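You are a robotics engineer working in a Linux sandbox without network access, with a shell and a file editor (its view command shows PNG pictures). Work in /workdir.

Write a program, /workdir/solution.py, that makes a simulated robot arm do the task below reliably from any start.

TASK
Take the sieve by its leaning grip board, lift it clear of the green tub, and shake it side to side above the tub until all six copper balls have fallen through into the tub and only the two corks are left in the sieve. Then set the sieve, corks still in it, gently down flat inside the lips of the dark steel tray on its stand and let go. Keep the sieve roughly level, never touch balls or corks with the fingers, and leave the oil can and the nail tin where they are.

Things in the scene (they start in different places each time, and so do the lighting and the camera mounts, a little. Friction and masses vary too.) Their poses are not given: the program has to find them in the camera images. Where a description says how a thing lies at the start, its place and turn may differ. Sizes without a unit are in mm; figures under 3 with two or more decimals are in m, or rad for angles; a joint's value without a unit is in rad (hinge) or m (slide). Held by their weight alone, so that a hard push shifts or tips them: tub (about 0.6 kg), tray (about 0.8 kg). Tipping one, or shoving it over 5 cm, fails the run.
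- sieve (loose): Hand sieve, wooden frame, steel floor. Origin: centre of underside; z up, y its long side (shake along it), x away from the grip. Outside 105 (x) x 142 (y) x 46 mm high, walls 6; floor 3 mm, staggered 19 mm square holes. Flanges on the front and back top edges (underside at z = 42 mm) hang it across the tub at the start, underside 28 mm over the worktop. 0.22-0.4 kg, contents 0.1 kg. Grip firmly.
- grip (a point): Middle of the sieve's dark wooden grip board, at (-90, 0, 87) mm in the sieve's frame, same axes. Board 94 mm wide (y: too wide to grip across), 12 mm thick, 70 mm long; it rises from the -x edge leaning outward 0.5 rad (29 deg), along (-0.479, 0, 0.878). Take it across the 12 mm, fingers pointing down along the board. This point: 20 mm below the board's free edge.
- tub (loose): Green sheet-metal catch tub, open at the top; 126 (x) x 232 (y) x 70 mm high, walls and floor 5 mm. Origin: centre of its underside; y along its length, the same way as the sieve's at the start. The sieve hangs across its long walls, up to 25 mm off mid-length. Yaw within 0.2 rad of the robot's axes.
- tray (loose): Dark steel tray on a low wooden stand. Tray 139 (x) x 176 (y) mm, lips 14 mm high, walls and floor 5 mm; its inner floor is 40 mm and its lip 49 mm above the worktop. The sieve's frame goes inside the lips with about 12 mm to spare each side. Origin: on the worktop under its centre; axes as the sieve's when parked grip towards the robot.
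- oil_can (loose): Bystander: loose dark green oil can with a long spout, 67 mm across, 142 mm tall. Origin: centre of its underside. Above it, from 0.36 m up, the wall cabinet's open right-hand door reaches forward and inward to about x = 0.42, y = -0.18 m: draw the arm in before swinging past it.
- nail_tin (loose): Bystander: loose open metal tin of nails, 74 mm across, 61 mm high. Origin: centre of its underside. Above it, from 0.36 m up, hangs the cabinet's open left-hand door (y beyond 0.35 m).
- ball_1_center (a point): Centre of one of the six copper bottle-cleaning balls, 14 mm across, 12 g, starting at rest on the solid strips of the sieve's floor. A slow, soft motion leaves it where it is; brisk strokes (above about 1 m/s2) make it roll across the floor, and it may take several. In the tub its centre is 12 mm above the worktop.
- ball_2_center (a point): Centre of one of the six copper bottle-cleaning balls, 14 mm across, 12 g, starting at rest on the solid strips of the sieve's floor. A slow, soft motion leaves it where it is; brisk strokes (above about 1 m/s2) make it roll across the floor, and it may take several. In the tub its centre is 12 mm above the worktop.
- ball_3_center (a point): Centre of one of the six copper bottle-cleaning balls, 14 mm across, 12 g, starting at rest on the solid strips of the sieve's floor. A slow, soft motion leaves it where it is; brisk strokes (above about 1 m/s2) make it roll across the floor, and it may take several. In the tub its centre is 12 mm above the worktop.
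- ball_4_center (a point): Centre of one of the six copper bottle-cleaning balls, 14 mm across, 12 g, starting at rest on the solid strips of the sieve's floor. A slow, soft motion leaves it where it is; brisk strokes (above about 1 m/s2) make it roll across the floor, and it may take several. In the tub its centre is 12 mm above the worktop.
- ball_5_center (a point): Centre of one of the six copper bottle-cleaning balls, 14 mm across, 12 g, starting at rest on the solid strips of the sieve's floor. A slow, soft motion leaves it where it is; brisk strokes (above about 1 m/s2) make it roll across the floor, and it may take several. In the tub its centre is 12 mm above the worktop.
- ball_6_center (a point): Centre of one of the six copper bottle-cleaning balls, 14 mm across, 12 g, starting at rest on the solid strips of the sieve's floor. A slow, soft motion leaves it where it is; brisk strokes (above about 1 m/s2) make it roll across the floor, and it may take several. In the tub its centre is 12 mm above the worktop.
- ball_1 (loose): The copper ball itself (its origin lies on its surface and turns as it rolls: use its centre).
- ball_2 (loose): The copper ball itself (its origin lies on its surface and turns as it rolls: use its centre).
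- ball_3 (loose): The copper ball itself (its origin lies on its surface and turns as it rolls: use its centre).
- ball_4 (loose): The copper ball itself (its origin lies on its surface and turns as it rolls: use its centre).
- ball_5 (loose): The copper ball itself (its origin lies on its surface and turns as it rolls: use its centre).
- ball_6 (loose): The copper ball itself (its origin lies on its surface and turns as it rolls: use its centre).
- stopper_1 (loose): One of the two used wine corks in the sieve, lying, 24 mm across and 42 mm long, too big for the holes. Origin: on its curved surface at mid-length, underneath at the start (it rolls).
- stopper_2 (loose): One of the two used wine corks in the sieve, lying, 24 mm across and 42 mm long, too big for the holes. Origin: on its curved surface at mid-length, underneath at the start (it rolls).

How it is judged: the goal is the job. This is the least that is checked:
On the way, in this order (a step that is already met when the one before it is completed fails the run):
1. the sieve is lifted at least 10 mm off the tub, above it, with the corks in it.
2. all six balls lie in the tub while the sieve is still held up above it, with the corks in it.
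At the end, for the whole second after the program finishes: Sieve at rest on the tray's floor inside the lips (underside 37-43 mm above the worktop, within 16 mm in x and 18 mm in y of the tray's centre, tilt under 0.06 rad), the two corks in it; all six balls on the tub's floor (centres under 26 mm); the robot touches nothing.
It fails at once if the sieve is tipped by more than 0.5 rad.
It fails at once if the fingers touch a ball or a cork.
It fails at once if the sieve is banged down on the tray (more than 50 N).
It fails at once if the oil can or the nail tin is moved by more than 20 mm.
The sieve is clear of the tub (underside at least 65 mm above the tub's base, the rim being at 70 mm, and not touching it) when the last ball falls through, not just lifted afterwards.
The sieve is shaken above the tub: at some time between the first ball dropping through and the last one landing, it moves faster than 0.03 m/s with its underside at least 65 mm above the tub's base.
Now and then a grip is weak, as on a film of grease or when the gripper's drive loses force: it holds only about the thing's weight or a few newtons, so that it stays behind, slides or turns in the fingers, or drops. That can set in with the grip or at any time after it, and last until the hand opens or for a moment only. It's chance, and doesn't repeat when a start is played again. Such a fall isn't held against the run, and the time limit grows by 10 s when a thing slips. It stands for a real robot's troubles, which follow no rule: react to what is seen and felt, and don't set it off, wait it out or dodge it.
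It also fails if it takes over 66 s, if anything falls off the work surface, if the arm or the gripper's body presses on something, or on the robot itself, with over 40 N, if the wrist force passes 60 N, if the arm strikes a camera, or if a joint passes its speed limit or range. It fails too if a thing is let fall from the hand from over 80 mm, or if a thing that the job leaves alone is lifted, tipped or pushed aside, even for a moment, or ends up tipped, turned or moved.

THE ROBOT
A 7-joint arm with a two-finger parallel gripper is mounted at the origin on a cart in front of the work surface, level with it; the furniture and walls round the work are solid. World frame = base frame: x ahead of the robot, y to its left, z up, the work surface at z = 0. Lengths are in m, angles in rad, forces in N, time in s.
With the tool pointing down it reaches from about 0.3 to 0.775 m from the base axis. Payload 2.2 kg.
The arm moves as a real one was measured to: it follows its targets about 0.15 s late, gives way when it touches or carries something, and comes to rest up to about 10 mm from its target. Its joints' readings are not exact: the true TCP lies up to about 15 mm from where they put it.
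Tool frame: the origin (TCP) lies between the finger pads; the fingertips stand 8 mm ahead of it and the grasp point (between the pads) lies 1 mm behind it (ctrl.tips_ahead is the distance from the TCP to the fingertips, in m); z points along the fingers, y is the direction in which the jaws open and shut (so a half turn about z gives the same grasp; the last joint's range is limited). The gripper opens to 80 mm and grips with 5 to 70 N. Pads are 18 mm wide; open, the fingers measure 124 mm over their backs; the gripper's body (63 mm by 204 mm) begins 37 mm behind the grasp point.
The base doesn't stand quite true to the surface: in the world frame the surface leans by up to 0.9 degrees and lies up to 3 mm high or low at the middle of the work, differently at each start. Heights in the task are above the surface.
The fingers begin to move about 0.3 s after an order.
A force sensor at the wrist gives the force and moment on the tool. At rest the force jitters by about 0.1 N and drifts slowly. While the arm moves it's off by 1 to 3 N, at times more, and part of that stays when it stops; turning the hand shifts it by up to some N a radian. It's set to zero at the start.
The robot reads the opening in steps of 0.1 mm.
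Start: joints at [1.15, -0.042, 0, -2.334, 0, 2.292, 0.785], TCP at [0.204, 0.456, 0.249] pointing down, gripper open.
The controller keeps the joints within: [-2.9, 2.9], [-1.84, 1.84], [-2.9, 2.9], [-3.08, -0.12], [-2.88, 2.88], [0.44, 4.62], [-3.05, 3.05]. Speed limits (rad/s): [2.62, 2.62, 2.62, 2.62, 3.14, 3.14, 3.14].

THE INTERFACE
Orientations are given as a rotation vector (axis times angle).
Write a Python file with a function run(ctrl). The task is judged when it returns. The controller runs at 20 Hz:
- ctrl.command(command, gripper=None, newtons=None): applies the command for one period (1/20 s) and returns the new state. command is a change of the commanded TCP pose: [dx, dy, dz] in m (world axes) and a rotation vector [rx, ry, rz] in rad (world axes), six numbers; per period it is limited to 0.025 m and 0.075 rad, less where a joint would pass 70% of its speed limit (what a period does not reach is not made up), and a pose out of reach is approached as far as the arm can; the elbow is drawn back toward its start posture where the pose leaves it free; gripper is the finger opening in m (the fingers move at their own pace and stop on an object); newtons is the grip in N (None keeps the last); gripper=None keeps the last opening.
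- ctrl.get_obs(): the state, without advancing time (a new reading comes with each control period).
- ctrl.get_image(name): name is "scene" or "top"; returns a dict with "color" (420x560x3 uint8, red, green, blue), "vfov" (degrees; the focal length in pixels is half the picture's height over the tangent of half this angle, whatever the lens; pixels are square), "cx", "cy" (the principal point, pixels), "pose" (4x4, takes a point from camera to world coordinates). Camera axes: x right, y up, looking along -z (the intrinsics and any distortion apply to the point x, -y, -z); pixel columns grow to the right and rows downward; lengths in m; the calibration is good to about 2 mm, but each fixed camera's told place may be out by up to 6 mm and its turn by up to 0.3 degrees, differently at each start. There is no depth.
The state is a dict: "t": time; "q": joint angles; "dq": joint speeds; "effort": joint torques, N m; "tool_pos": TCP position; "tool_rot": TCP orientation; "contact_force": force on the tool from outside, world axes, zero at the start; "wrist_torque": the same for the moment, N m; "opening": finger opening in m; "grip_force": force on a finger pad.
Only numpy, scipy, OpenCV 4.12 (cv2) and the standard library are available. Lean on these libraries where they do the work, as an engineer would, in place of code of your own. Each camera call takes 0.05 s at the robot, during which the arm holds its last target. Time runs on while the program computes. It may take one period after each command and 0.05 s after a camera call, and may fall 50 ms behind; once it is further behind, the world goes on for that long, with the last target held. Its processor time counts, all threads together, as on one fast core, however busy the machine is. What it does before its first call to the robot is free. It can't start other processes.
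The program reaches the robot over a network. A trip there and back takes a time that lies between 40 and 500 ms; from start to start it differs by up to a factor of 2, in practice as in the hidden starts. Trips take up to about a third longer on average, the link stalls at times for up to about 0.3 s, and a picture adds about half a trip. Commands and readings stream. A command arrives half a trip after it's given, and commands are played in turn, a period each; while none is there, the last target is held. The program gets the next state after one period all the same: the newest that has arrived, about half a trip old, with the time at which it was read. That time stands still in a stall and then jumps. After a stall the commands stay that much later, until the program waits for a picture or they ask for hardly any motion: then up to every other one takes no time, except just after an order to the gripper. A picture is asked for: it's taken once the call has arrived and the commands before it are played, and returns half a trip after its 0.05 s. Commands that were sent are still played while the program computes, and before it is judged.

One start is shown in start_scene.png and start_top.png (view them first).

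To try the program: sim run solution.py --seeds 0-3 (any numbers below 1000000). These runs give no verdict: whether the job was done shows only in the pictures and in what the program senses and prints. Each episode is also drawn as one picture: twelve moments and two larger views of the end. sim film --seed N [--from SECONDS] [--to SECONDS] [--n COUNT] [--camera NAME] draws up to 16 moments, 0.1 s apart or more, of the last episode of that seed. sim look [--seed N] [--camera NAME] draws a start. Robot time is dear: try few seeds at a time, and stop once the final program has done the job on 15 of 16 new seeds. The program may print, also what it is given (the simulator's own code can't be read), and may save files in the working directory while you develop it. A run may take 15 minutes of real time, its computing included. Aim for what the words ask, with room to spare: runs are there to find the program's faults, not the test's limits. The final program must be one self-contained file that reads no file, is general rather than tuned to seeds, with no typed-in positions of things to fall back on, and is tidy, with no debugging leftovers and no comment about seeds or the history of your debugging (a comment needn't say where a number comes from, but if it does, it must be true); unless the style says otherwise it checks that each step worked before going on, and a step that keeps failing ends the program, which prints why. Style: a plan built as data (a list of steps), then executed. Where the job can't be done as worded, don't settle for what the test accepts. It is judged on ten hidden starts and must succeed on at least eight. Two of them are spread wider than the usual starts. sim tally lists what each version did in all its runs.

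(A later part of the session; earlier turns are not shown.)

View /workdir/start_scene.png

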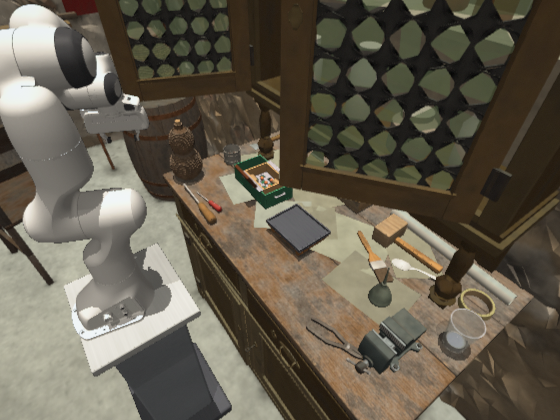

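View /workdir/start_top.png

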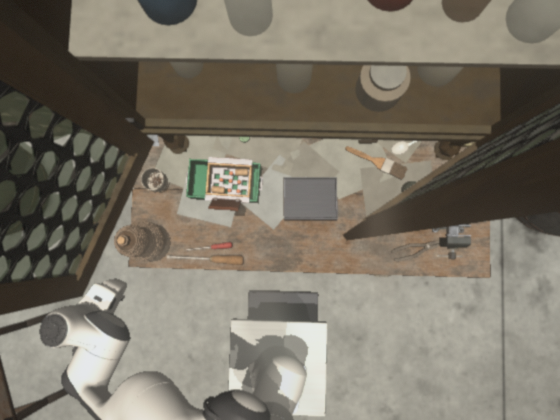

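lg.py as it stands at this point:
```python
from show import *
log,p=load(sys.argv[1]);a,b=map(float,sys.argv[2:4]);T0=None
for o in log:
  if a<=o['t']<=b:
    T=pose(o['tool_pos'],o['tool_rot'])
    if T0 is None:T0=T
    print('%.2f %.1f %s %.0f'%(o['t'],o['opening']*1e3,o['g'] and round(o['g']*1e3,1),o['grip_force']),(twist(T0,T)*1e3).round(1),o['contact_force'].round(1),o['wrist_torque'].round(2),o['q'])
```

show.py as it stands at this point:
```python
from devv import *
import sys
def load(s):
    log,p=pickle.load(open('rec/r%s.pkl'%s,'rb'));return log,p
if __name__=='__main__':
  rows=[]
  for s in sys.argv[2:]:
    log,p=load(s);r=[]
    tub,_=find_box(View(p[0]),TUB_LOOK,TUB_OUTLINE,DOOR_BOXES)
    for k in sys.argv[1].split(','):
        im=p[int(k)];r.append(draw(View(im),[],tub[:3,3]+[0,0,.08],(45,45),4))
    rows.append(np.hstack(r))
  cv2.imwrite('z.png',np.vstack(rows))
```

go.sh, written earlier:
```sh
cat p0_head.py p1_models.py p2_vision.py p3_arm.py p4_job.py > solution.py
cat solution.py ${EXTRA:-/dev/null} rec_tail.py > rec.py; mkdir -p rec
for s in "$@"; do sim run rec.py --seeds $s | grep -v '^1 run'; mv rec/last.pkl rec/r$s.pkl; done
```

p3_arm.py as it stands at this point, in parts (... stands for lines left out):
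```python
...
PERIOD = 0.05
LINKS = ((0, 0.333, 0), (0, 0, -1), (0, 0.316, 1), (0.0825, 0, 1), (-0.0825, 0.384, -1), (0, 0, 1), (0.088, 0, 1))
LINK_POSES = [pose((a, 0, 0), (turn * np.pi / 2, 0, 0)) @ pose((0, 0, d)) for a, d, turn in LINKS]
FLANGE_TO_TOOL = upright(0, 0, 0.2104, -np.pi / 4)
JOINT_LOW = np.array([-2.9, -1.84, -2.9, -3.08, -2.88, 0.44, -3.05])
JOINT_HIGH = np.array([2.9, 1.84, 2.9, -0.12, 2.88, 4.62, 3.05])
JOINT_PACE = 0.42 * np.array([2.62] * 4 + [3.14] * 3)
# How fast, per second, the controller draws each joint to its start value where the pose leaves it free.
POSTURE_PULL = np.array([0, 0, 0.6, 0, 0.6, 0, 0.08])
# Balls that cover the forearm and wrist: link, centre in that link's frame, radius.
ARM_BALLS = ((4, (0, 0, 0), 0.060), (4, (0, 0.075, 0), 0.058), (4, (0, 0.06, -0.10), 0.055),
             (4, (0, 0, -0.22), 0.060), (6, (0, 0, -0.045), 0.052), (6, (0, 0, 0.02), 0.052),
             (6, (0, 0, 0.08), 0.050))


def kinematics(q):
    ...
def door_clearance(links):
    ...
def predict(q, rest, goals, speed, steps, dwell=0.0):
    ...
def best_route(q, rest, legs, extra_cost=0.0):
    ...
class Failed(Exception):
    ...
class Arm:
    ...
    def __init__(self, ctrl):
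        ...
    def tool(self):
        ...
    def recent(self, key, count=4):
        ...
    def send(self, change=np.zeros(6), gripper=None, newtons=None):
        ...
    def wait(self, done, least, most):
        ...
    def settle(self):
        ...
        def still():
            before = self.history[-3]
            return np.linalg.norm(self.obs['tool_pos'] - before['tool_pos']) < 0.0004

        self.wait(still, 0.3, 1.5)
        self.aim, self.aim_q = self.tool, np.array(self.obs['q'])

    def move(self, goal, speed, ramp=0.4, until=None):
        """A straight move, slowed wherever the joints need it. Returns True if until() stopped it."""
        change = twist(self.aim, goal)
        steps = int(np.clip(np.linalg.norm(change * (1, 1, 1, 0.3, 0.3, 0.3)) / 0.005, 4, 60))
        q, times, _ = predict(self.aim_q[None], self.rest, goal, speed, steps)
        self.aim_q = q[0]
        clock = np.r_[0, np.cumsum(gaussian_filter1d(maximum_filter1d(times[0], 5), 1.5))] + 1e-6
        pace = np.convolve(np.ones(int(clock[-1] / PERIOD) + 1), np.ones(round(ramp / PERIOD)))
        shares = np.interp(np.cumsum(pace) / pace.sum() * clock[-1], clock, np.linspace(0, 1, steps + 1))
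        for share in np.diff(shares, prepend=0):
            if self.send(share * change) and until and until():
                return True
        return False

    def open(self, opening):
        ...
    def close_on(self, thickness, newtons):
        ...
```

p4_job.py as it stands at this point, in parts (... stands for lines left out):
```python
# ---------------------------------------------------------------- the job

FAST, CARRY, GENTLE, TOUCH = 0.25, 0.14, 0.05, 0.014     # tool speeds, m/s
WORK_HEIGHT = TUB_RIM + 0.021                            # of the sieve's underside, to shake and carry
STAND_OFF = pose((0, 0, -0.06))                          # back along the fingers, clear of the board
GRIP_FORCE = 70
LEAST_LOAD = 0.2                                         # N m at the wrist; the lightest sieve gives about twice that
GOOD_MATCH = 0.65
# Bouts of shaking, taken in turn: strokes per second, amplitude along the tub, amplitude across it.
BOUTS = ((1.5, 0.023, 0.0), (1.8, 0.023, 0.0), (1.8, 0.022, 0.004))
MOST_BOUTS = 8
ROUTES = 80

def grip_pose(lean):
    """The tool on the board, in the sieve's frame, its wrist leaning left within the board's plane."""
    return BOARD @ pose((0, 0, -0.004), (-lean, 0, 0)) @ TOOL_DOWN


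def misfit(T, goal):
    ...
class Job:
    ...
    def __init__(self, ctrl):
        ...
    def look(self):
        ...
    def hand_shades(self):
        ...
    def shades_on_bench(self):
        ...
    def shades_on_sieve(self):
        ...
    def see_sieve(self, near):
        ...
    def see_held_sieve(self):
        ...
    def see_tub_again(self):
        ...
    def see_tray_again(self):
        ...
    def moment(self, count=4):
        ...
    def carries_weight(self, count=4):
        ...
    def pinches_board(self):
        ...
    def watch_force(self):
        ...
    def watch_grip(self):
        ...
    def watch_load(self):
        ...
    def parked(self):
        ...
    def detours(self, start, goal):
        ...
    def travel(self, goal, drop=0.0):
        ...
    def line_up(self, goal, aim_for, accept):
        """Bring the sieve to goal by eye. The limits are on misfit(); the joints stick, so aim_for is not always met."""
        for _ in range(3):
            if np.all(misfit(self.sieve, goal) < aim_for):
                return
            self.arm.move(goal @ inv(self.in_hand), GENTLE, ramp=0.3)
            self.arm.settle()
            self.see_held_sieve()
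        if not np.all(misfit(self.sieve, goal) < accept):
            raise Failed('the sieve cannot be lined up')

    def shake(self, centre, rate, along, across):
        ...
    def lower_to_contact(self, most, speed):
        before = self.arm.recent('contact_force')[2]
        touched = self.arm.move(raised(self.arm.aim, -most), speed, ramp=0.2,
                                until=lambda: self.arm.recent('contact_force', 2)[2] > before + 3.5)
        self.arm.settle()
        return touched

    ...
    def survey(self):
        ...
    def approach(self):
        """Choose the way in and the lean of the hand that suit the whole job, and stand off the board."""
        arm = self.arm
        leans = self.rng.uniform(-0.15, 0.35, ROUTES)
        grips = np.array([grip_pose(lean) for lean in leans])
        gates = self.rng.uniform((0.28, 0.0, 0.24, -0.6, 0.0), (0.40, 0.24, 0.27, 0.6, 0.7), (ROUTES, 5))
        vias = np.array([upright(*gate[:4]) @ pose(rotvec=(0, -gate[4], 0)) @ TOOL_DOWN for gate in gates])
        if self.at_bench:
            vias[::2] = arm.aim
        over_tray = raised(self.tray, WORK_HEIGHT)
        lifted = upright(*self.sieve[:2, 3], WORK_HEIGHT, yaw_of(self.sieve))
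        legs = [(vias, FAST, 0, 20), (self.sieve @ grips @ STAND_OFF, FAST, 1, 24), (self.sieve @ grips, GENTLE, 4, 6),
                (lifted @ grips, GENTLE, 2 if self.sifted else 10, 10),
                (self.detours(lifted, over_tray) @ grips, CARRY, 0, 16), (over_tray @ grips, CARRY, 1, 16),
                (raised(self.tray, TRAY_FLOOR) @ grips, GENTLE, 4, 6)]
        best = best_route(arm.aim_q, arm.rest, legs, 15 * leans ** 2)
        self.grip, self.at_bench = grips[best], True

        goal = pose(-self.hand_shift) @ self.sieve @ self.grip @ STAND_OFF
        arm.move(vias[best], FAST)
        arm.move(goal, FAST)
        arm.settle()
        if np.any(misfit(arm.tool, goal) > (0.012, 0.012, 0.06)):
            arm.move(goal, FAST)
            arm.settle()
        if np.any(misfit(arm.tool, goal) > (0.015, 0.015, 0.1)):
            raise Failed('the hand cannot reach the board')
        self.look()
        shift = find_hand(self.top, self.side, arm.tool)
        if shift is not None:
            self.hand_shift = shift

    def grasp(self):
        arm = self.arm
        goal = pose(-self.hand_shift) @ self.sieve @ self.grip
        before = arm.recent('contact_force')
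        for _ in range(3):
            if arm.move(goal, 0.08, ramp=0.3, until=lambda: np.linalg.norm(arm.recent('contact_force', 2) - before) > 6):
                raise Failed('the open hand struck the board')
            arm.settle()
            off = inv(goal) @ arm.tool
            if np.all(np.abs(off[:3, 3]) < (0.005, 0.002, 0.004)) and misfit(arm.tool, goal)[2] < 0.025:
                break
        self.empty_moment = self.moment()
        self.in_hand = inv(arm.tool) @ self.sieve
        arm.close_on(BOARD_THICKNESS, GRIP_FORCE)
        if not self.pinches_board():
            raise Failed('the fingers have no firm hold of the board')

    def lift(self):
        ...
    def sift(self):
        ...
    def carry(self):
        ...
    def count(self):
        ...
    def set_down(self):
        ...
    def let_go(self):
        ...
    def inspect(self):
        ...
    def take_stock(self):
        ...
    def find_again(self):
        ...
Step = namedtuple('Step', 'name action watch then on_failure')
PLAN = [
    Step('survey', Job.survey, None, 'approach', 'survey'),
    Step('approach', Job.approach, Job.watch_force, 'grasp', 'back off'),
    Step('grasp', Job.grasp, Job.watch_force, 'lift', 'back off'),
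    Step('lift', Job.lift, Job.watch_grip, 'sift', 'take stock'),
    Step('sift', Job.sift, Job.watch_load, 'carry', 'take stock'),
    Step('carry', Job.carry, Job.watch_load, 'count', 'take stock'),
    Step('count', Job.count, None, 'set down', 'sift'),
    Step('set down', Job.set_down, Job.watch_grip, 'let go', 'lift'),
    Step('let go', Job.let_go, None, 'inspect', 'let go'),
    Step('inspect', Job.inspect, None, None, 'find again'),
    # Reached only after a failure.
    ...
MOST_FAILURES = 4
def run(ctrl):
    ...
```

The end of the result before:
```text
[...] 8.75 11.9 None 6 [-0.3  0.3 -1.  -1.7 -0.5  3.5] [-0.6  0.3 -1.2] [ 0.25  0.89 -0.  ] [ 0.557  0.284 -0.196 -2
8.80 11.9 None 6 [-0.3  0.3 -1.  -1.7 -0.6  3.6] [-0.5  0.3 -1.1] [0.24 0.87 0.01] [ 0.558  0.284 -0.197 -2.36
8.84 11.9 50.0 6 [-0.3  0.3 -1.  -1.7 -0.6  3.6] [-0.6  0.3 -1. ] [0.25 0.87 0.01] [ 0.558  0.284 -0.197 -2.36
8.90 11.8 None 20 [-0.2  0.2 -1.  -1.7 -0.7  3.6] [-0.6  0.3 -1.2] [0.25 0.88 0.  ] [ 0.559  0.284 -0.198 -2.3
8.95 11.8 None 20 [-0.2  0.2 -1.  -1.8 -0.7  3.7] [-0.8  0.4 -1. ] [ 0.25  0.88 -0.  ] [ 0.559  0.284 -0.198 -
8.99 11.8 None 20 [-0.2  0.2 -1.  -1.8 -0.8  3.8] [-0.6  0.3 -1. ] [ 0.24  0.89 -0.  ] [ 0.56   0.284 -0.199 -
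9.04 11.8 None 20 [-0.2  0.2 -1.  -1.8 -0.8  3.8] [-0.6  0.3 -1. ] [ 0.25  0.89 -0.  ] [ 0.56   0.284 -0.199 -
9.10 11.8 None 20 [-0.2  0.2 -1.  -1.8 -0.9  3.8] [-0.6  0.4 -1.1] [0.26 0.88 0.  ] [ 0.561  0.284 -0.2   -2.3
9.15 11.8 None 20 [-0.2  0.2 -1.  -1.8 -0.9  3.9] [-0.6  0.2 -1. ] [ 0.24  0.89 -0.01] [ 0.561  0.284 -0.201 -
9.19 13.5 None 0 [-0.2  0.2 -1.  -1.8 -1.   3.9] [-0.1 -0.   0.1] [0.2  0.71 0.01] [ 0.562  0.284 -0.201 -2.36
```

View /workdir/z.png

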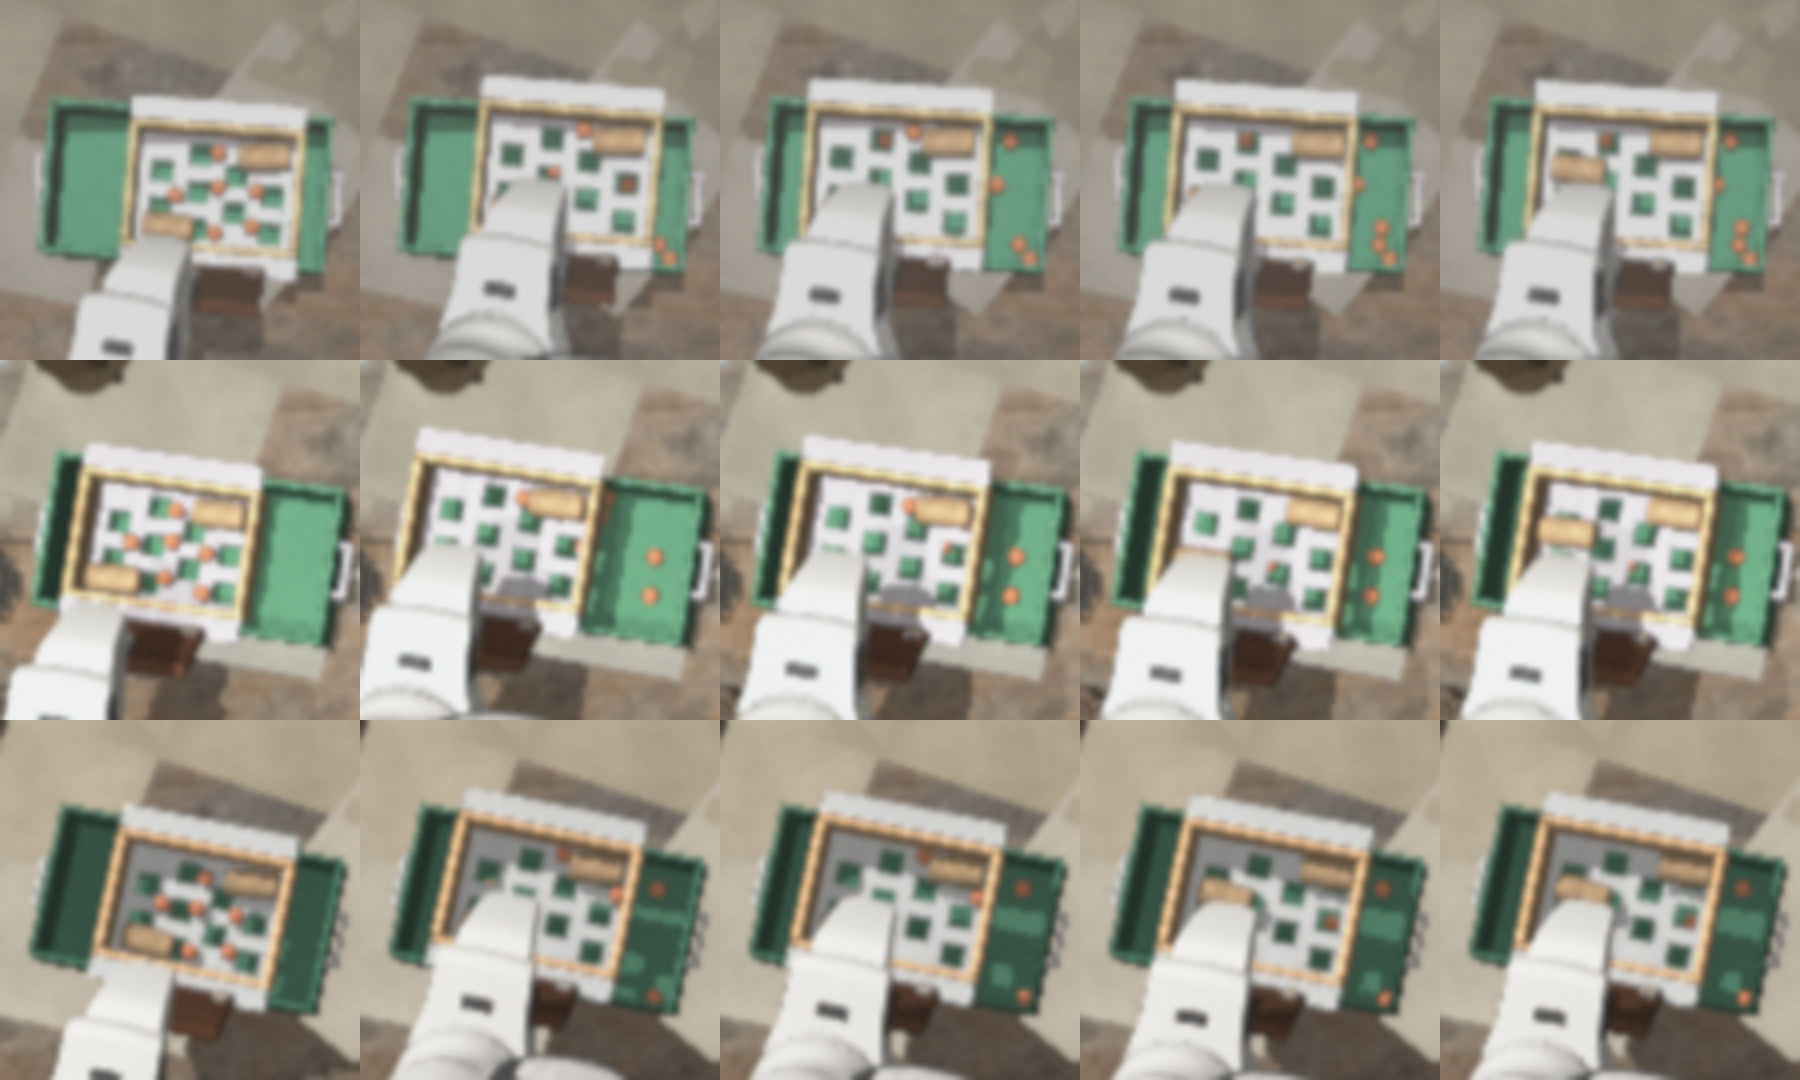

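```bash
cd /workdir; python3 lg.py 4 23.5 38 | awk 'NR%5==0' | cut -d' ' -f1,5-; python3 - <<'E'
s=open('p3_arm.py').read()
s=s.replace('''    def move(self, goal, speed, ramp=0.4, until=None):
        """A straight move, slowed wherever the joints need it. Returns True if until() stopped it."""
        change = twist(self.aim, goal)
        steps = int(np.clip(np.linalg.norm(change * (1, 1, 1, 0.3, 0.3, 0.3)) / 0.005, 4, 60))
''','''    def move(self, goal, speed, ramp=0.4, steer=False, until=None):
        """A straight move, slowed wherever the joints need it. Returns True if until() stopped it.

        With steer, the tool is guided back whenever the joints' friction takes it off its line.
        """
        change = twist(self.aim, goal)
        length = np.linalg.norm(change * LEVER) + 1e-9
        steps = int(np.clip(length / 0.005, 4, 60))
''')
s=s.replace('''            if self.send(share * change) and until and until():
                return True
''','''            left = twist(self.tool, goal)
            astray = left - change * ((left * LEVER) @ (change * LEVER)) / length ** 2
            if self.send(share * change + steer * STEERING * PERIOD * astray) and until and until():
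                return True
''')
s=s.replace("# Balls that cover","STEERING = 2.2                                  # gain of the feedback on the tool's path, per second\nLEVER = np.array([1, 1, 1, 0.3, 0.3, 0.3])      # weighs a turn against a shift\n# Spheres that cover").replace("ARM_BALLS","ARM_SPHERES")
open('p3_arm.py','w').write(s)
s=open('p4_job.py').read()
s=s.replace("self.arm.move(goal @ inv(self.in_hand), GENTLE, ramp=0.3)","self.arm.move(goal @ inv(self.in_hand), GENTLE, ramp=0.3, steer=True)")
s=s.replace("speed, ramp=0.2,\n","speed, ramp=0.2, steer=True,\n").replace("before + 3.5","before + 2.5")
s=s.replace('''            if arm.move(goal, 0.08, ramp=0.3, until=lambda: np.linalg.norm(arm.recent('contact_force', 2) - before) > 6):''','''            if arm.move(goal, GENTLE, ramp=0.3, steer=True,
                        until=lambda: np.linalg.norm(arm.recent('contact_force', 2) - before) > 6):''')
s=s.replace('''        arm = self.arm
        lowest = apply(arm.tool @ self.in_hand, SIEVE_CORNERS)[:, 2].min()
        arm.move(raised(arm.aim, max(WORK_HEIGHT - lowest, 0) + 0.002), GENTLE, ramp=0.5)
''','''        """Straight up and level, so that the balls stay put until the sieve is clear of the tub."""
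        arm = self.arm
        lowest = apply(arm.tool @ self.in_hand, SIEVE_CORNERS)[:, 2].min()
        arm.move(raised(arm.aim, max(WORK_HEIGHT - lowest, 0) + SAG), 0.04, ramp=0.6, steer=True)
''')
s=s.replace("GRIP_FORCE = 70\n","SAG = 0.007                                              # of the arm as it takes the sieve's weight\nGRIP_FORCE = 70\n")
open('p4_job.py','w').write(s)
E
EXTRA=trace.py bash go.sh 6 4 11
```

```text
23.77 [-0. -0. -0. -0.  0.  0.] [-0.2 -0.1 -2.8] [ 0.13  1.18 -0.01] [ 0.673  0.16  -0.166 -2.381 -0.963  2.824  0.763]
24.03 [ 0.7 -8.8 -2.5 -8.6  2.9 -3.8] [ 0.9  1.5 -2.5] [0.21 1.18 0.02] [ 0.667  0.158 -0.176 -2.39  -0.973  2.826  0.761]
24.29 [ -1.4 -41.   -4.4 -12.8   3.   27.3] [-0.2 -0.7 -2.6] [ 0.12  1.17 -0.  ] [ 0.626  0.125 -0.209 -2.448 -1.039  2.885  0.734]
24.53 [ -8.2 -75.1  -3.8  -9.7   2.7  72.6] [-1.   0.6 -3.6] [ 0.05  1.18 -0.01] [ 0.571  0.08  -0.241 -2.516 -1.118  2.957  0.697]
24.79 [ -15.6 -109.7   -3.9   -7.2    3.5  122.7] [ 0.3  0.1 -2. ] [-0.01  1.19 -0.  ] [ 0.504  0.043 -0.272 -2.574 -1.201  3.033  0.649]
25.04 [ -22.2 -143.5   -4.2   -4.4    4.4  170.9] [ 0.4 -2.  -4.4] [-0.07  1.19 -0.01] [ 0.427  0.017 -0.3   -2.619 -1.273  3.108  0.587]
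25.29 [ -28.7 -176.9   -4.3   -1.     5.5  218.1] [ 0.7  0.6 -2.9] [-0.17  1.19 -0.02] [ 0.344 -0.001 -0.325 -2.658 -1.314  3.183  0.49 ]
25.54 [ -34.6 -200.6   -4.2   -2.7    5.2  265.8] [ 0.1 -1.8 -3.4] [-0.27  1.2  -0.03] [ 0.277 -0.013 -0.337 -2.693 -1.295  3.24   0.356]
25.79 [ -36.8 -207.2   -3.9   -1.5    5.8  284.5] [-0.2 -0.  -3. ] [-0.19  1.18  0.01] [ 0.255 -0.022 -0.333 -2.722 -1.205  3.26   0.232]
25.98 [ -36.7 -215.2   -4.    -2.     6.7  274.3] [-0.2  0.7 -2.2] [-0.13  1.17  0.05] [ 0.215 -0.026 -0.31  -2.732 -1.172  3.264  0.191]
26.29 [ -36.2 -243.7   -4.3   -3.     7.6  231.7] [-0.9  1.5 -3.5] [0.01 1.19 0.1 ] [ 0.159 -0.033 -0.315 -2.757 -1.089  3.274  0.089]
26.53 [ -36.3 -281.4   -3.8   -7.1    4.8  178.2] [ 0.3 -0.8 -3.8] [-0.15  1.18 -0.04] [ 0.194 -0.041 -0.432 -2.778 -1.004  3.286 -0.027]
26.79 [ -37.2 -317.    -2.8   -9.4    1.9  122.9] [ 0.6 -0.1 -3.1] [0.   1.2  0.01] [ 0.331 -0.052 -0.641 -2.794 -0.912  3.288 -0.141]
27.03 [ -37.7 -349.8   -1.7  -11.8   -1.3   71.2] [ 0.3 -0.2 -2.8] [-0.01  1.19 -0.05] [ 0.481 -0.059 -0.85  -2.8   -0.815  3.288 -0.252]
27.28 [ -38.5 -370.1   -1.4  -10.6   -3.3   37.7] [-0.7 -0.2 -2.9] [ 0.04  1.21 -0.04] [ 0.594 -0.066 -0.992 -2.805 -0.722  3.288 -0.346]
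27.54 [ -38.8 -373.1   -2.2   -7.5   -1.7   30.3] [ 0.   0.1 -2.7] [0.1  1.18 0.02] [ 0.631 -0.069 -1.024 -2.812 -0.655  3.288 -0.401]
27.78 [ -39.3 -374.1   -2.9   -7.1   -0.1   29.1] [ 0.  -0.2 -2.6] [ 0.1   1.19 -0.01] [ 0.637 -0.071 -1.024 -2.817 -0.61   3.288 -0.44 ]
28.32 [ -39.5 -373.8   -2.9   -5.4   -0.    30.3] [-0.1 -0.4 -3.1] [0.1 1.2 0. ] [ 0.639 -0.077 -1.011 -2.826 -0.541  3.288 -0.498]
28.58 [ -39.6 -374.2   -3.    -5.4    0.3   29.8] [-0.2 -0.3 -3. ] [ 0.07  1.19 -0.02] [ 0.64  -0.078 -1.01  -2.827 -0.526  3.288 -0.511]
28.83 [ -39.6 -372.    -4.3   -3.2    3.2   31.7] [-0.1  0.  -2.8] [ 0.11  1.17 -0.  ] [ 0.666 -0.078 -1.023 -2.831 -0.487  3.288 -0.539]
29.09 [ -40.8 -371.5   -7.2    0.7    7.    33.2] [ 0.1  0.  -2.8] [ 0.08  1.17 -0.01] [ 0.755 -0.078 -1.104 -2.836 -0.448  3.292 -0.573]
29.33 [ -41.5 -370.6  -10.1    5.5    7.4   35.4] [-0.2 -0.5 -2.9] [ 0.08  1.17 -0.  ] [ 0.866 -0.078 -1.208 -2.84  -0.412  3.301 -0.604]
29.59 [ -42.  -369.8  -13.5    9.6    7.9   37.1] [-0.2 -0.4 -3. ] [ 0.06  1.18 -0.01] [ 1.009 -0.078 -1.342 -2.844 -0.365  3.312 -0.644]
29.84 [ -42.1 -369.4  -17.1   10.9    8.8   38.4] [-0.  -0.7 -2.6] [ 0.05  1.18 -0.01] [ 1.162 -0.078 -1.479 -2.848 -0.3    3.324 -0.697]
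30.08 [ -42.2 -369.2  -20.5    8.5   10.1   39.2] [-0.2 -0.2 -2.9] [ 0.05  1.19 -0.01] [ 1.306 -0.078 -1.602 -2.851 -0.221  3.335 -0.759]
30.34 [ -42.5 -369.1  -23.7    2.8   12.3   40.1] [-0.1  0.4 -3.4] [ 0.06  1.19 -0.02] [ 1.437 -0.078 -1.709 -2.854 -0.133  3.345 -0.829]
30.59 [ -42.9 -368.7  -25.2   -1.3   14.9   41.4] [ 0.1  0.2 -2.8] [0.1  1.18 0.  ] [ 1.487 -0.078 -1.743 -2.855 -0.078  3.348 -0.871]
31.12 [ -43.5 -370.7  -25.8   -2.5   16.2   41.4] [-0.1  0.  -3.2] [ 0.09  1.17 -0.01] [ 1.491 -0.083 -1.743 -2.855 -0.042  3.348 -0.906]
31.37 [ -42.8 -370.4  -25.9   -3.    11.9   39.6] [-0.2 -0.  -3. ] [0.1  1.17 0.  ] [ 1.521 -0.088 -1.757 -2.855  0.014  3.356 -0.948]
31.62 [ -43.1 -372.2  -28.6   -4.8    4.8   36.1] [-0.1 -0.4 -2.7] [ 0.07  1.18 -0.01] [ 1.625 -0.105 -1.84  -2.855  0.116  3.378 -1.033]
31.86 [ -44.1 -371.6  -31.6   -0.9    3.4   37.5] [-0.1 -0.1 -3.1] [0.11 1.22 0.01] [ 1.671 -0.125 -1.87  -2.855  0.188  3.392 -1.097]
32.11 [ -44.4 -373.7  -32.7   -0.1    4.2   37.2] [-0.3 -0.6 -3.1] [ 0.06  1.21 -0.02] [ 1.674 -0.137 -1.87  -2.852  0.23   3.394 -1.14 ]
32.60 [ -44.  -372.7  -33.1    1.6    3.8   39.4] [-0.3 -0.2 -3. ] [ 0.08  1.2  -0.01] [ 1.674 -0.146 -1.856 -2.849  0.279  3.395 -1.181]
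32.85 [ -42.4 -372.5  -32.2    0.     1.9   38.4] [-0.9 -0.4 -3.1] [ 0.05  1.24 -0.03] [ 1.682 -0.148 -1.855 -2.843  0.308  3.395 -1.202]
33.11 [ -37.3 -368.7  -30.4   -2.7   -2.1   39.3] [ 0.2 -0.2 -3. ] [0.1  1.18 0.01] [ 1.733 -0.148 -1.877 -2.829  0.365  3.395 -1.235]
33.35 [ -37.8 -369.8  -30.8   -6.     0.1   38.2] [ 0.1 -0.2 -2.8] [ 0.09  1.2  -0.01] [ 1.741 -0.148 -1.881 -2.828  0.39   3.395 -1.256]
33.61 [ -38.1 -371.   -30.8   -8.9    1.1   37.7] [-0.2 -0.1 -3.1] [ 0.09  1.21 -0.01] [ 1.743 -0.148 -1.881 -2.826  0.408  3.395 -1.272]
34.09 [ -38.1 -371.2  -31.1   -9.2    1.8   38.2] [ 0.  -0.  -3.2] [ 0.09  1.19 -0.01] [ 1.746 -0.15  -1.881 -2.825  0.421  3.395 -1.285]
34.34 [ -38.2 -371.2  -31.3   -9.1    2.2   38.1] [-0.  -0.4 -3.1] [ 0.06  1.2  -0.03] [ 1.747 -0.151 -1.881 -2.824  0.426  3.395 -1.289]
34.59 [ -38.4 -369.4  -33.    -6.1    5.9   40.4] [ 0.2 -0.3 -2.6] [0.1 1.2 0. ] [ 1.769 -0.157 -1.895 -2.821  0.45   3.395 -1.309]
34.84 [ -38.6 -369.2  -36.4   -1.6   10.8   42.6] [-0.5 -0.  -3.3] [0.08 1.2  0.  ] [ 1.807 -0.171 -1.928 -2.816  0.477  3.398 -1.337]
35.10 [ -38.7 -368.8  -39.7    1.1   10.1   43.8] [ 0.2 -0.2 -2.8] [0.06 1.18 0.  ] [ 1.841 -0.19  -1.957 -2.811  0.504  3.412 -1.367]
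35.35 [ -38.7 -368.6  -43.     3.3    8.9   44.8] [-0.2 -0.4 -3.6] [ 0.06  1.19 -0.  ] [ 1.867 -0.211 -1.98  -2.807  0.531  3.426 -1.397]
35.60 [ -38.7 -368.4  -46.2    5.3    7.7   45.7] [ 0.1 -0.2 -3. ] [ 0.05  1.19 -0.01] [ 1.889 -0.232 -1.998 -2.802  0.556  3.442 -1.426]
35.85 [ -38.6 -368.3  -49.5    7.1    6.6   46.6] [ 0.  -0.4 -2.9] [ 0.05  1.21 -0.  ] [ 1.907 -0.254 -2.012 -2.797  0.578  3.458 -1.454]
36.10 [ -38.5 -368.1  -52.8    8.8    5.4   47.4] [-0.3  0.5 -3.1] [0.05 1.2  0.  ] [ 1.922 -0.276 -2.025 -2.792  0.599  3.474 -1.481]
36.35 [ -37.6 -368.5  -54.8    5.4   -0.2   48.1] [-0.4  0.3 -0.9] [-0.05  0.9   0.02] [ 1.934 -0.297 -2.034 -2.786  0.617  3.495 -1.507]
36.60 [ -36.1 -369.   -55.4   -0.8   -7.7   47.7] [-1.9  0.4  4.2] [0.06 0.72 0.04] [ 1.944 -0.314 -2.04  -2.781  0.633  3.517 -1.528]
36.84 [ -34.9 -369.3  -55.8   -5.6  -14.1   45.4] [-2.6  0.7  7.3] [0.21 0.48 0.07] [ 1.952 -0.327 -2.043 -2.777  0.646  3.535 -1.543]
37.67 [ -33.3 -370.3  -56.    -9.3  -16.9   44.7] [-2.8  1.6  9.2] [0.48 0.22 0.19] [ 1.956 -0.339 -2.043 -2.768  0.668  3.544 -1.568]
37.92 [ -33.5 -370.5  -56.5  -10.5  -16.8   45.7] [-2.4  1.6  8.1] [0.31 0.26 0.17] [ 1.956 -0.342 -2.042 -2.768  0.672  3.548 -1.574]
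seed 6: ran (40.15 s, 0.34 s of it while the program computed)
  peaks (forces smoothed over 0.04 s; joint_speed as a share of its limit): {'wrist_N': 4.77, 'joint_speed': 0.37}
  printed:
       lean 0.19 hand [-4.811  0.214 -5.25 ] q [ 0.162 -0.049 -0.046 -2.678 -1.366  2.852  0.724]
       off [ 0.879  0.27  -1.282] F [-0.032  0.111 -0.667]
       lift t=12.6 [-0.004 -0.021  0.087  0.014  0.01  -0.01 ] load 0.47 balls 2 tcp on board [-0.599  1.874 -2.517]
       sift t=26.4 3 3 [-0.001 -0.002  0.093 -0.003 -0.003 -0.001]
       set down t=35.8 [ 0.006  0.002  0.041  0.01  -0.013  0.008] load 0.12 balls 0 tcp on board [-4.     0.117 -2.544]
    The sieve is on the tray; 6 of 6 balls show in the tub.
       inspect t=38.8 [ 0.006  0.001  0.039  0.005 -0.     0.001] load 0.02 balls 0 tcp on board [-5.719  7.844 46.424]
seed 6 drawn, picture: /workdir/pics/film_26_6.png
seed 4: ran (41.85 s, 0.42 s of it while the program computed)
  peaks (forces smoothed over 0.04 s; joint_speed as a share of its limit): {'wrist_N': 5.34, 'joint_speed': 0.36}
  printed:
       lean -0.03 hand [-8.274  0.584 -0.5  ] q [ 0.627  0.17  -0.039 -2.397 -1.023  2.77   0.904]
       off [ 1.794 -0.025 -3.08 ] F [-0.404 -0.883  1.048]
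       lift t=12.0 [-0.001  0.017  0.08  -0.     0.015 -0.011] load 0.52 balls 2 tcp on board [3.367 2.868 2.374]
       sift t=24.5 3 3 [-0.006 -0.005  0.092 -0.014  0.017  0.002]
       set down t=37.3 [ 0.002  0.001  0.042  0.002 -0.033 -0.003] load 0.15 balls 0 tcp on board [5.748 2.965 3.193]
    The sieve is on the tray; 6 of 6 balls show in the tub.
       inspect t=40.5 [ 0.002  0.     0.041 -0.004 -0.02  -0.004] load 0.05 balls 0 tcp on board [ 6.149  0.282 56.429]
seed 4 drawn, picture: /workdir/pics/film_27_4.png
seed 11: ran (38.76 s, 0.42 s of it while the program computed)
  peaks (forces smoothed over 0.04 s; joint_speed as a share of its limit): {'wrist_N': 5.57, 'joint_speed': 0.38}
  printed:
       lean -0.00 hand [-12.251  -0.64    3.25 ] q [ 0.44   0.028 -0.126 -2.59  -1.219  2.88   0.872]
       off [ 0.902  0.206 -1.222] F [-0.689 -0.031  0.545]
       lift t=11.8 [-0.005 -0.008  0.084 -0.011  0.025 -0.022] load 0.52 balls 2 tcp on board [ 2.224 -0.252 -2.582]
       sift t=25.3 3 3 [-0.    -0.001  0.091 -0.003  0.    -0.008]
       set down t=34.6 [ 0.005  0.003  0.045  0.011 -0.027 -0.002] load 0.11 balls 0 tcp on board [-2.617 -1.878 -6.95 ]
    The sieve is on the tray; 6 of 6 balls show in the tub.
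       inspect t=37.4 [ 0.004  0.001  0.042 -0.011 -0.004 -0.004] load 0.05 balls 0 tcp on board [-2.124 -1.871 46.571]
seed 11 drawn, picture: /workdir/pics/film_28_11.png
```

```bash
cd /workdir; for s in 6 11; do python3 lg.py $s 8.6 12.4 | awk 'NR%3==0' | cut -c1-100; done; python3 show.py 2,4,6,8 6 4 11
```

View /workdir/z.png

```text
8.70 16.8 13.0 0 [-0.   0.   0.   0.2  0.  -0. ] [-0.   0.1  0.3] [0.29 0.69 0.  ] [ 0.076  0.172 -0
8.85 15.3 11.5 0 [-0.   0.   0.   0.4  0.1  0. ] [-0.1  0.1  0.2] [ 0.28  0.69 -0.01] [ 0.074  0.172
9.00 13.8 10.0 0 [-0.1  0.1 -0.1  0.5  0.3  0.3] [-0.5  0.3 -0.3] [ 0.29  0.84 -0.02] [ 0.073  0.172
9.16 12.3 None 0 [-0.3  0.2 -0.5  0.7  1.1  0.6] [-0.6  0.  -0.6] [ 0.31  0.84 -0.02] [ 0.071  0.173
9.30 11.7 None 51 [-0.3  0.3 -0.5  0.5  1.   1.4] [-0.2  0.2 -0.5] [0.21 0.65 0.03] [ 0.07   0.173 -
9.45 11.6 None 70 [-0.2  0.2 -0.5  0.6  1.   1.4] [ 0.   0.2 -0.7] [0.21 0.67 0.03] [ 0.069  0.173 -
9.60 11.6 None 70 [-0.3  0.3 -0.5  0.8  1.1  1.5] [ 0.1  0.1 -0.7] [0.19 0.66 0.02] [ 0.067  0.173 -
9.76 11.6 None 70 [-0.2  0.2 -0.5  1.   1.1  1.4] [-0.4  0.1 -0.5] [0.19 0.73 0.  ] [ 0.066  0.173 -
9.90 11.6 None 70 [-0.1  0.2 -0.3  1.2  0.7  1.3] [-0.5  0.4 -1.1] [ 0.22  0.82 -0.03] [ 0.065  0.17
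10.06 11.6 None 70 [ 0.4  0.2 -0.   1.3 -0.2  1. ] [-0.6 -0.  -1.9] [ 0.29  0.99 -0.02] [ 0.065  0.1
10.21 11.6 None 70 [ 1.3  0.4  0.6  3.2 -0.3 -2.5] [-0.4 -0.3 -2.8] [ 0.4   1.14 -0.02] [ 0.064  0.1
10.36 11.6 None 70 [ 3.4  1.   3.6  4.3  1.5 -4.7] [-0.8  0.4 -3.7] [ 0.47  1.27 -0.01] [ 0.064  0.1
10.48 11.6 None 70 [ 6.   1.4  8.6  4.  -0.4 -3.9] [-0.5  0.8 -3.4] [0.39 1.4  0.02] [ 0.064  0.158 
10.65 11.6 None 70 [ 5.6  1.4 15.   2.8 -0.  -1.7] [-0.2 -0.9 -3.2] [ 0.43  1.23 -0.01] [ 0.064  0.1
10.81 11.6 None 70 [ 4.   1.2 20.7  2.3 -0.4  0.2] [-0.3 -0.4 -3.9] [ 0.43  1.23 -0.  ] [ 0.064  0.1
10.96 11.6 None 70 [ 2.2  1.1 25.8  2.2  1.   1.4] [-0.6 -0.2 -2.8] [ 0.44  1.24 -0.02] [ 0.064  0.0
11.10 11.6 None 70 [ 0.9  0.9 31.4  2.6  1.4  2.4] [-0.6  0.  -3. ] [ 0.43  1.24 -0.01] [ 0.064  0.0
11.24 11.6 None 70 [-0.1  0.7 37.3  3.5  1.2  3.1] [-0.2 -0.4 -3.3] [ 0.43  1.22 -0.01] [ 0.064  0.0
11.40 11.6 None 70 [-0.8  0.4 43.7  5.1  0.8  3.7] [-0.5  0.3 -3.1] [ 0.43  1.24 -0.01] [ 0.064  0.0
11.55 11.6 None 70 [-0.9  0.1 49.6  7.   0.2  4.2] [-0.1  0.1 -2.6] [ 0.42  1.21 -0.  ] [ 0.064  0.0
11.70 11.6 None 70 [-0.8  0.  54.8  8.8 -1.1  5. ] [ 0.7 -0.1 -2.8] [ 0.4   1.18 -0.01] [ 0.064  0.0
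11.85 11.6 None 69 [-1.   0.3 58.3 10.3 -1.8  6.1] [ 0.4 -0.  -2.5] [ 0.41  1.2  -0.01] [ 0.064 -0.0
12.00 11.6 None 70 [-1.1  0.4 59.9  8.  -1.2  5.5] [-0.5 -0.2 -2.7] [ 0.41  1.16 -0.01] [ 0.064 -0.0
12.14 11.6 None 70 [-1.2  0.4 60.3  5.6 -0.7  4.7] [-0.2 -0.1 -2.9] [ 0.41  1.16 -0.  ] [ 0.064 -0.0
8.73 11.7 None 51 [ 0.   0.2  0.1 -0.3 -0.3  1.4] [-0.7  0.   0.4] [-0.06  0.39 -0.02] [ 0.364  0.28
8.88 11.6 None 70 [ 0.1  0.2  0.1 -0.2 -0.5  1.7] [-0.6 -0.2  0.5] [-0.07  0.38 -0.04] [ 0.363  0.28
9.03 11.6 None 70 [ 0.1  0.2  0.1 -0.  -0.4  1.8] [-0.6 -0.2  0.6] [-0.08  0.37 -0.04] [ 0.362  0.28
9.18 11.6 None 70 [ 0.1  0.3  0.2  0.3 -0.4  1.8] [-0.7 -0.4  0.7] [-0.13  0.38 -0.07] [ 0.361  0.28
9.33 11.6 None 70 [ 0.3  0.5  0.3  0.9 -0.6  1.9] [-0.7 -0.4  0.1] [-0.17  0.49 -0.14] [ 0.359  0.28
9.48 11.6 None 70 [ 0.7  1.   0.7  2.4 -1.2  1. ] [-0.6 -0.4 -0.9] [-0.18  0.65 -0.11] [ 0.358  0.28
9.62 11.6 None 70 [ 1.7  2.4  2.2  7.2 -0.4 -4.7] [-0.6 -0.4 -2.7] [ 0.    1.04 -0.07] [ 0.356  0.27
9.78 11.6 None 70 [ 3.1  4.6  5.2 11.1  2.6 -5.9] [-0.2  0.2 -3.9] [ 0.23  1.32 -0.  ] [ 0.355  0.27
9.93 11.6 None 70 [ 3.2  5.2 10.2 12.8  5.2 -4.2] [-0.6 -0.1 -3.3] [0.22 1.3  0.  ] [ 0.354  0.259 -
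10.07 11.6 None 70 [ 2.2  4.4 16.2 13.6  5.  -1.4] [ 0.2  0.1 -3.2] [0.19 1.3  0.01] [ 0.352  0.24  
10.22 11.6 None 70 [ 0.6  3.5 22.7 14.6  4.3  1.8] [ 0.2 -0.3 -4. ] [ 0.2   1.32 -0.  ] [ 0.351  0.2
10.38 11.6 None 70 [-0.7  3.  29.2 16.   3.4  4.8] [-0.8 -0.1 -3.5] [0.2  1.28 0.01] [ 0.351  0.196 
10.53 11.6 None 70 [-0.8  2.3 35.3 12.9  1.1  4.7] [ 0.7  0.4 -3.7] [ 0.19  1.24 -0.01] [ 0.351  0.1
10.68 11.6 None 70 [-0.7  1.6 41.4  6.9 -0.9  2.8] [-0.2  0.4 -2.5] [ 0.2   1.23 -0.01] [ 0.351  0.1
10.83 11.6 None 70 [-0.6  1.  47.7  1.1 -1.9  0.3] [-0.4 -0.  -3.3] [ 0.21  1.24 -0.01] [ 0.351  0.1
10.98 11.6 None 70 [-0.7  0.6 52.9 -3.  -2.1 -1.4] [ 0.3  0.1 -3.2] [0.23 1.22 0.  ] [ 0.351  0.125 
11.13 11.6 None 70 [-1.2  0.2 56.5 -5.4 -1.3 -2.3] [-0.2  0.  -3.2] [ 0.22  1.23 -0.  ] [ 0.351  0.1
11.28 11.6 None 70 [-1.6  0.  58.3 -6.3  0.  -2.6] [-0.  -0.3 -3.1] [0.24 1.22 0.  ] [ 0.351  0.107 
11.43 11.6 None 70 [-1.9 -0.1 58.8 -6.5  1.2 -2.5] [-0.4 -0.1 -3.1] [ 0.23  1.24 -0.01] [ 0.351  0.1
11.82 11.6 None 70 [-2.1 -0.2 58.5 -6.7  2.1 -2.5] [-0.  -0.1 -3.4] [ 0.23  1.23 -0.  ] [ 0.351  0.1
11.97 11.6 None 70 [-2.1 -0.2 58.5 -6.7  2.  -2.5] [-0.1 -0.3 -3.2] [0.23 1.24 0.  ] [ 0.351  0.105 
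12.12 11.6 None 70 [-2.1 -0.1 58.7 -6.6  1.7 -2.3] [-0.   0.  -3.2] [ 0.23  1.23 -0.01] [ 0.351  0.1
12.28 11.6 None 70 [-1.9  1.  60.5 -5.2 -1.4 -0.4] [-0.4 -0.3 -3.1] [ 0.22  1.24 -0.02] [ 0.351  0.1
```

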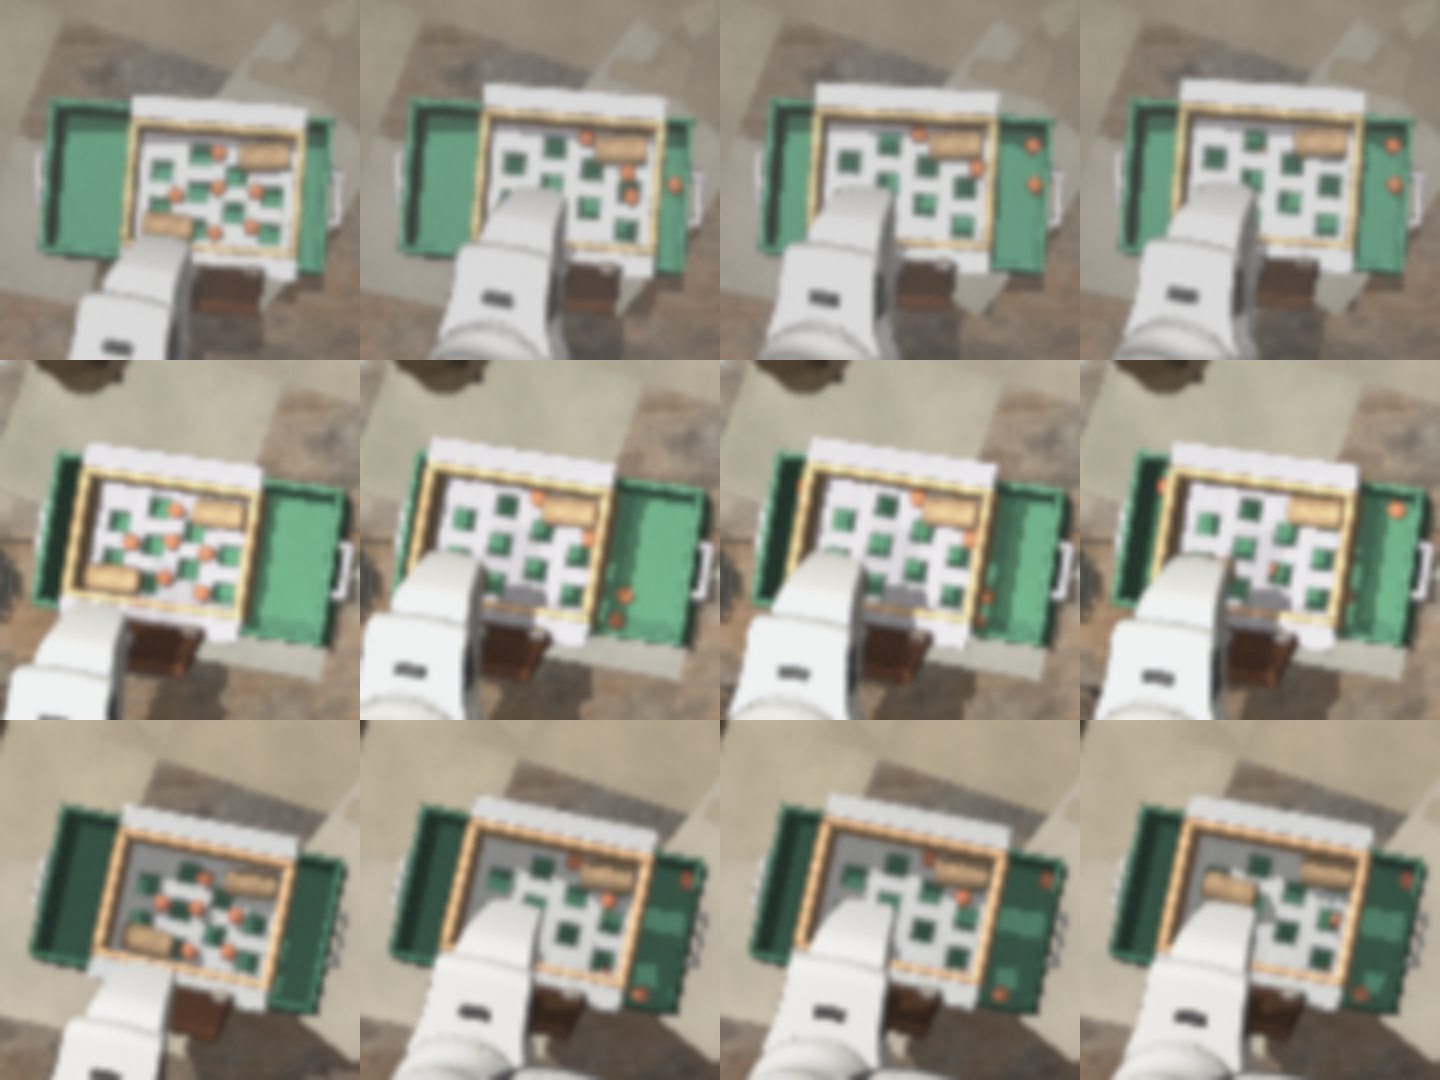

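```bash
cd /workdir; python3 - <<'E'
s=open('p4_job.py').read()
s=s.replace("GRIP_FORCE = 70\n","DROOP = 0.011                                            # of the sieve in the pads, under its weight\nGRIP_FORCE = 70\n")
s=s.replace("return BOARD @ pose((0, 0, -0.004), (-lean, 0, 0)) @ TOOL_DOWN","return BOARD @ pose((0, 0, -0.005), (0, -DROOP, 0)) @ pose(rotvec=(-lean, 0, 0)) @ TOOL_DOWN")
s=s.replace("SAG), 0.04, ramp=0.6","SAG), 0.06, ramp=0.5")
open('p4_job.py','w').write(s)
E
cat > inj_t.py <<'E'

_inj=dict(step='__STEP__',delay=__DELAY__,dur=__DUR__,t=None,done=False)
def _wrap2(step):
    def action(job):
        if step.name==_inj['step'] and _inj['t'] is None:
            _inj['t']=job.arm.obs['t']+_inj['delay'];c=job.ctrl;orig=c.command
            def cmd(x,g=None,n=None):
                t=job.arm.obs['t']
                if not _inj['done'] and t>=_inj['t']:
                    if g is not None and g>.03: _inj['done']=True
                    elif t>_inj['t']+_inj['dur']: _inj['done']=True;g,n=0.,70
                    elif not _inj.get('on'): _inj['on']=True;g,n=0.,5;print('   INJECT',t)
                return orig(x,g,n)
            c.command=cmd
        return step.action(job)
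    return step._replace(action=action)
PLAN=[_wrap2(s) for s in PLAN]
E
cat > inj.sh <<'E'
sed "s/__STEP__/$2/;s/__DELAY__/$3/;s/__DUR__/$4/" inj_t.py | cat trace.py - > inj.py; EXTRA=inj.py bash go.sh $1
E
bash inj.sh 1 sift 2.2 99; bash inj.sh 2 carry 1.3 99
```

```text
seed 1: ran (61.89 s, 1.24 s of it while the program computed)
  peaks (forces smoothed over 0.04 s; joint_speed as a share of its limit): {'wrist_N': 5.58, 'joint_speed': 0.67}
  printed:
       lean 0.21 hand [-7.699  7.75   6.25 ] q [ 0.084  0.056 -0.221 -2.555 -1.766  3.083  0.711]
       off [0.137 0.904 0.355] F [0.738 0.613 1.29 ]
       lift t=12.5 [-0.011  0.008  0.08  -0.002  0.023 -0.006] load 0.65 balls 3 tcp on board [ 2.816  0.705 -5.696]
       INJECT 14.775
    14.9 s, sift: the fingers lost their grip on the board
    17.0 s, take stock: the sieve has to be taken afresh
       find again t=19.6 [ 0.003 -0.02   0.027  0.003  0.011  0.017] load 0.03 balls 0 tcp on board [25.081 19.385 90.723]
       lean -0.08 hand [-8.142  5.747  8.5  ] q [-1.491  0.332  1.173 -2.666 -0.658  3.21  -0.728]
       off [ 0.04  1.27 -1.21] F [-0.857  0.873  2.299]
       lift t=32.8 [-0.009 -0.019  0.092  0.037  0.046 -0.004] load 0.52 balls 0 tcp on board [ 2.299 -0.987 -7.79 ]
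       sift t=47.0 3 3 [-0.002 -0.002  0.091 -0.004  0.007 -0.015]
       set down t=57.6 [0.002 0.001 0.042 0.01  0.005 0.002] load 0.19 balls 0 tcp on board [6.293 4.258 0.652]
    The sieve is on the tray; 6 of 6 balls show in the tub.
       inspect t=60.5 [ 0.002  0.     0.041  0.007  0.015 -0.004] load 0.05 balls 0 tcp on board [11.399 -0.965 53.299]
seed 1 drawn, picture: /workdir/pics/film_29_1.png
seed 2: ran (39.77 s, 3.45 s of it while the program computed)
  peaks (forces smoothed over 0.04 s; joint_speed as a share of its limit): {'wrist_N': 5.81, 'joint_speed': 0.56}
  printed:
       lean -0.00 hand [ 0.05   3.178 -5.   ] q [ 0.536  0.171 -0.17  -2.417 -1.081  2.871  0.774]
       off [ 1.834  0.671 -1.79 ] F [-0.331 -0.166 -0.95 ]
       lift t=11.8 [-0.006 -0.001  0.086  0.008  0.021 -0.016] load 0.57 balls 1 tcp on board [-0.777  2.018 -2.576]
       sift t=24.6 3 3 [ 0.    -0.001  0.089 -0.     0.009  0.004]
       INJECT 25.9583
    26.2 s, carry: the fingers lost their grip on the board
    29.9 s, take stock: the sieve has to be taken afresh
    34.4 s, find again: cannot find the sieve
    35.5 s, find again: cannot find the sieve
    36.5 s, find again: cannot find the sieve
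    37.6 s, find again: cannot find the sieve
    Giving up: "find again" keeps failing.
seed 2 drawn, picture: /workdir/pics/film_30_2.png
```

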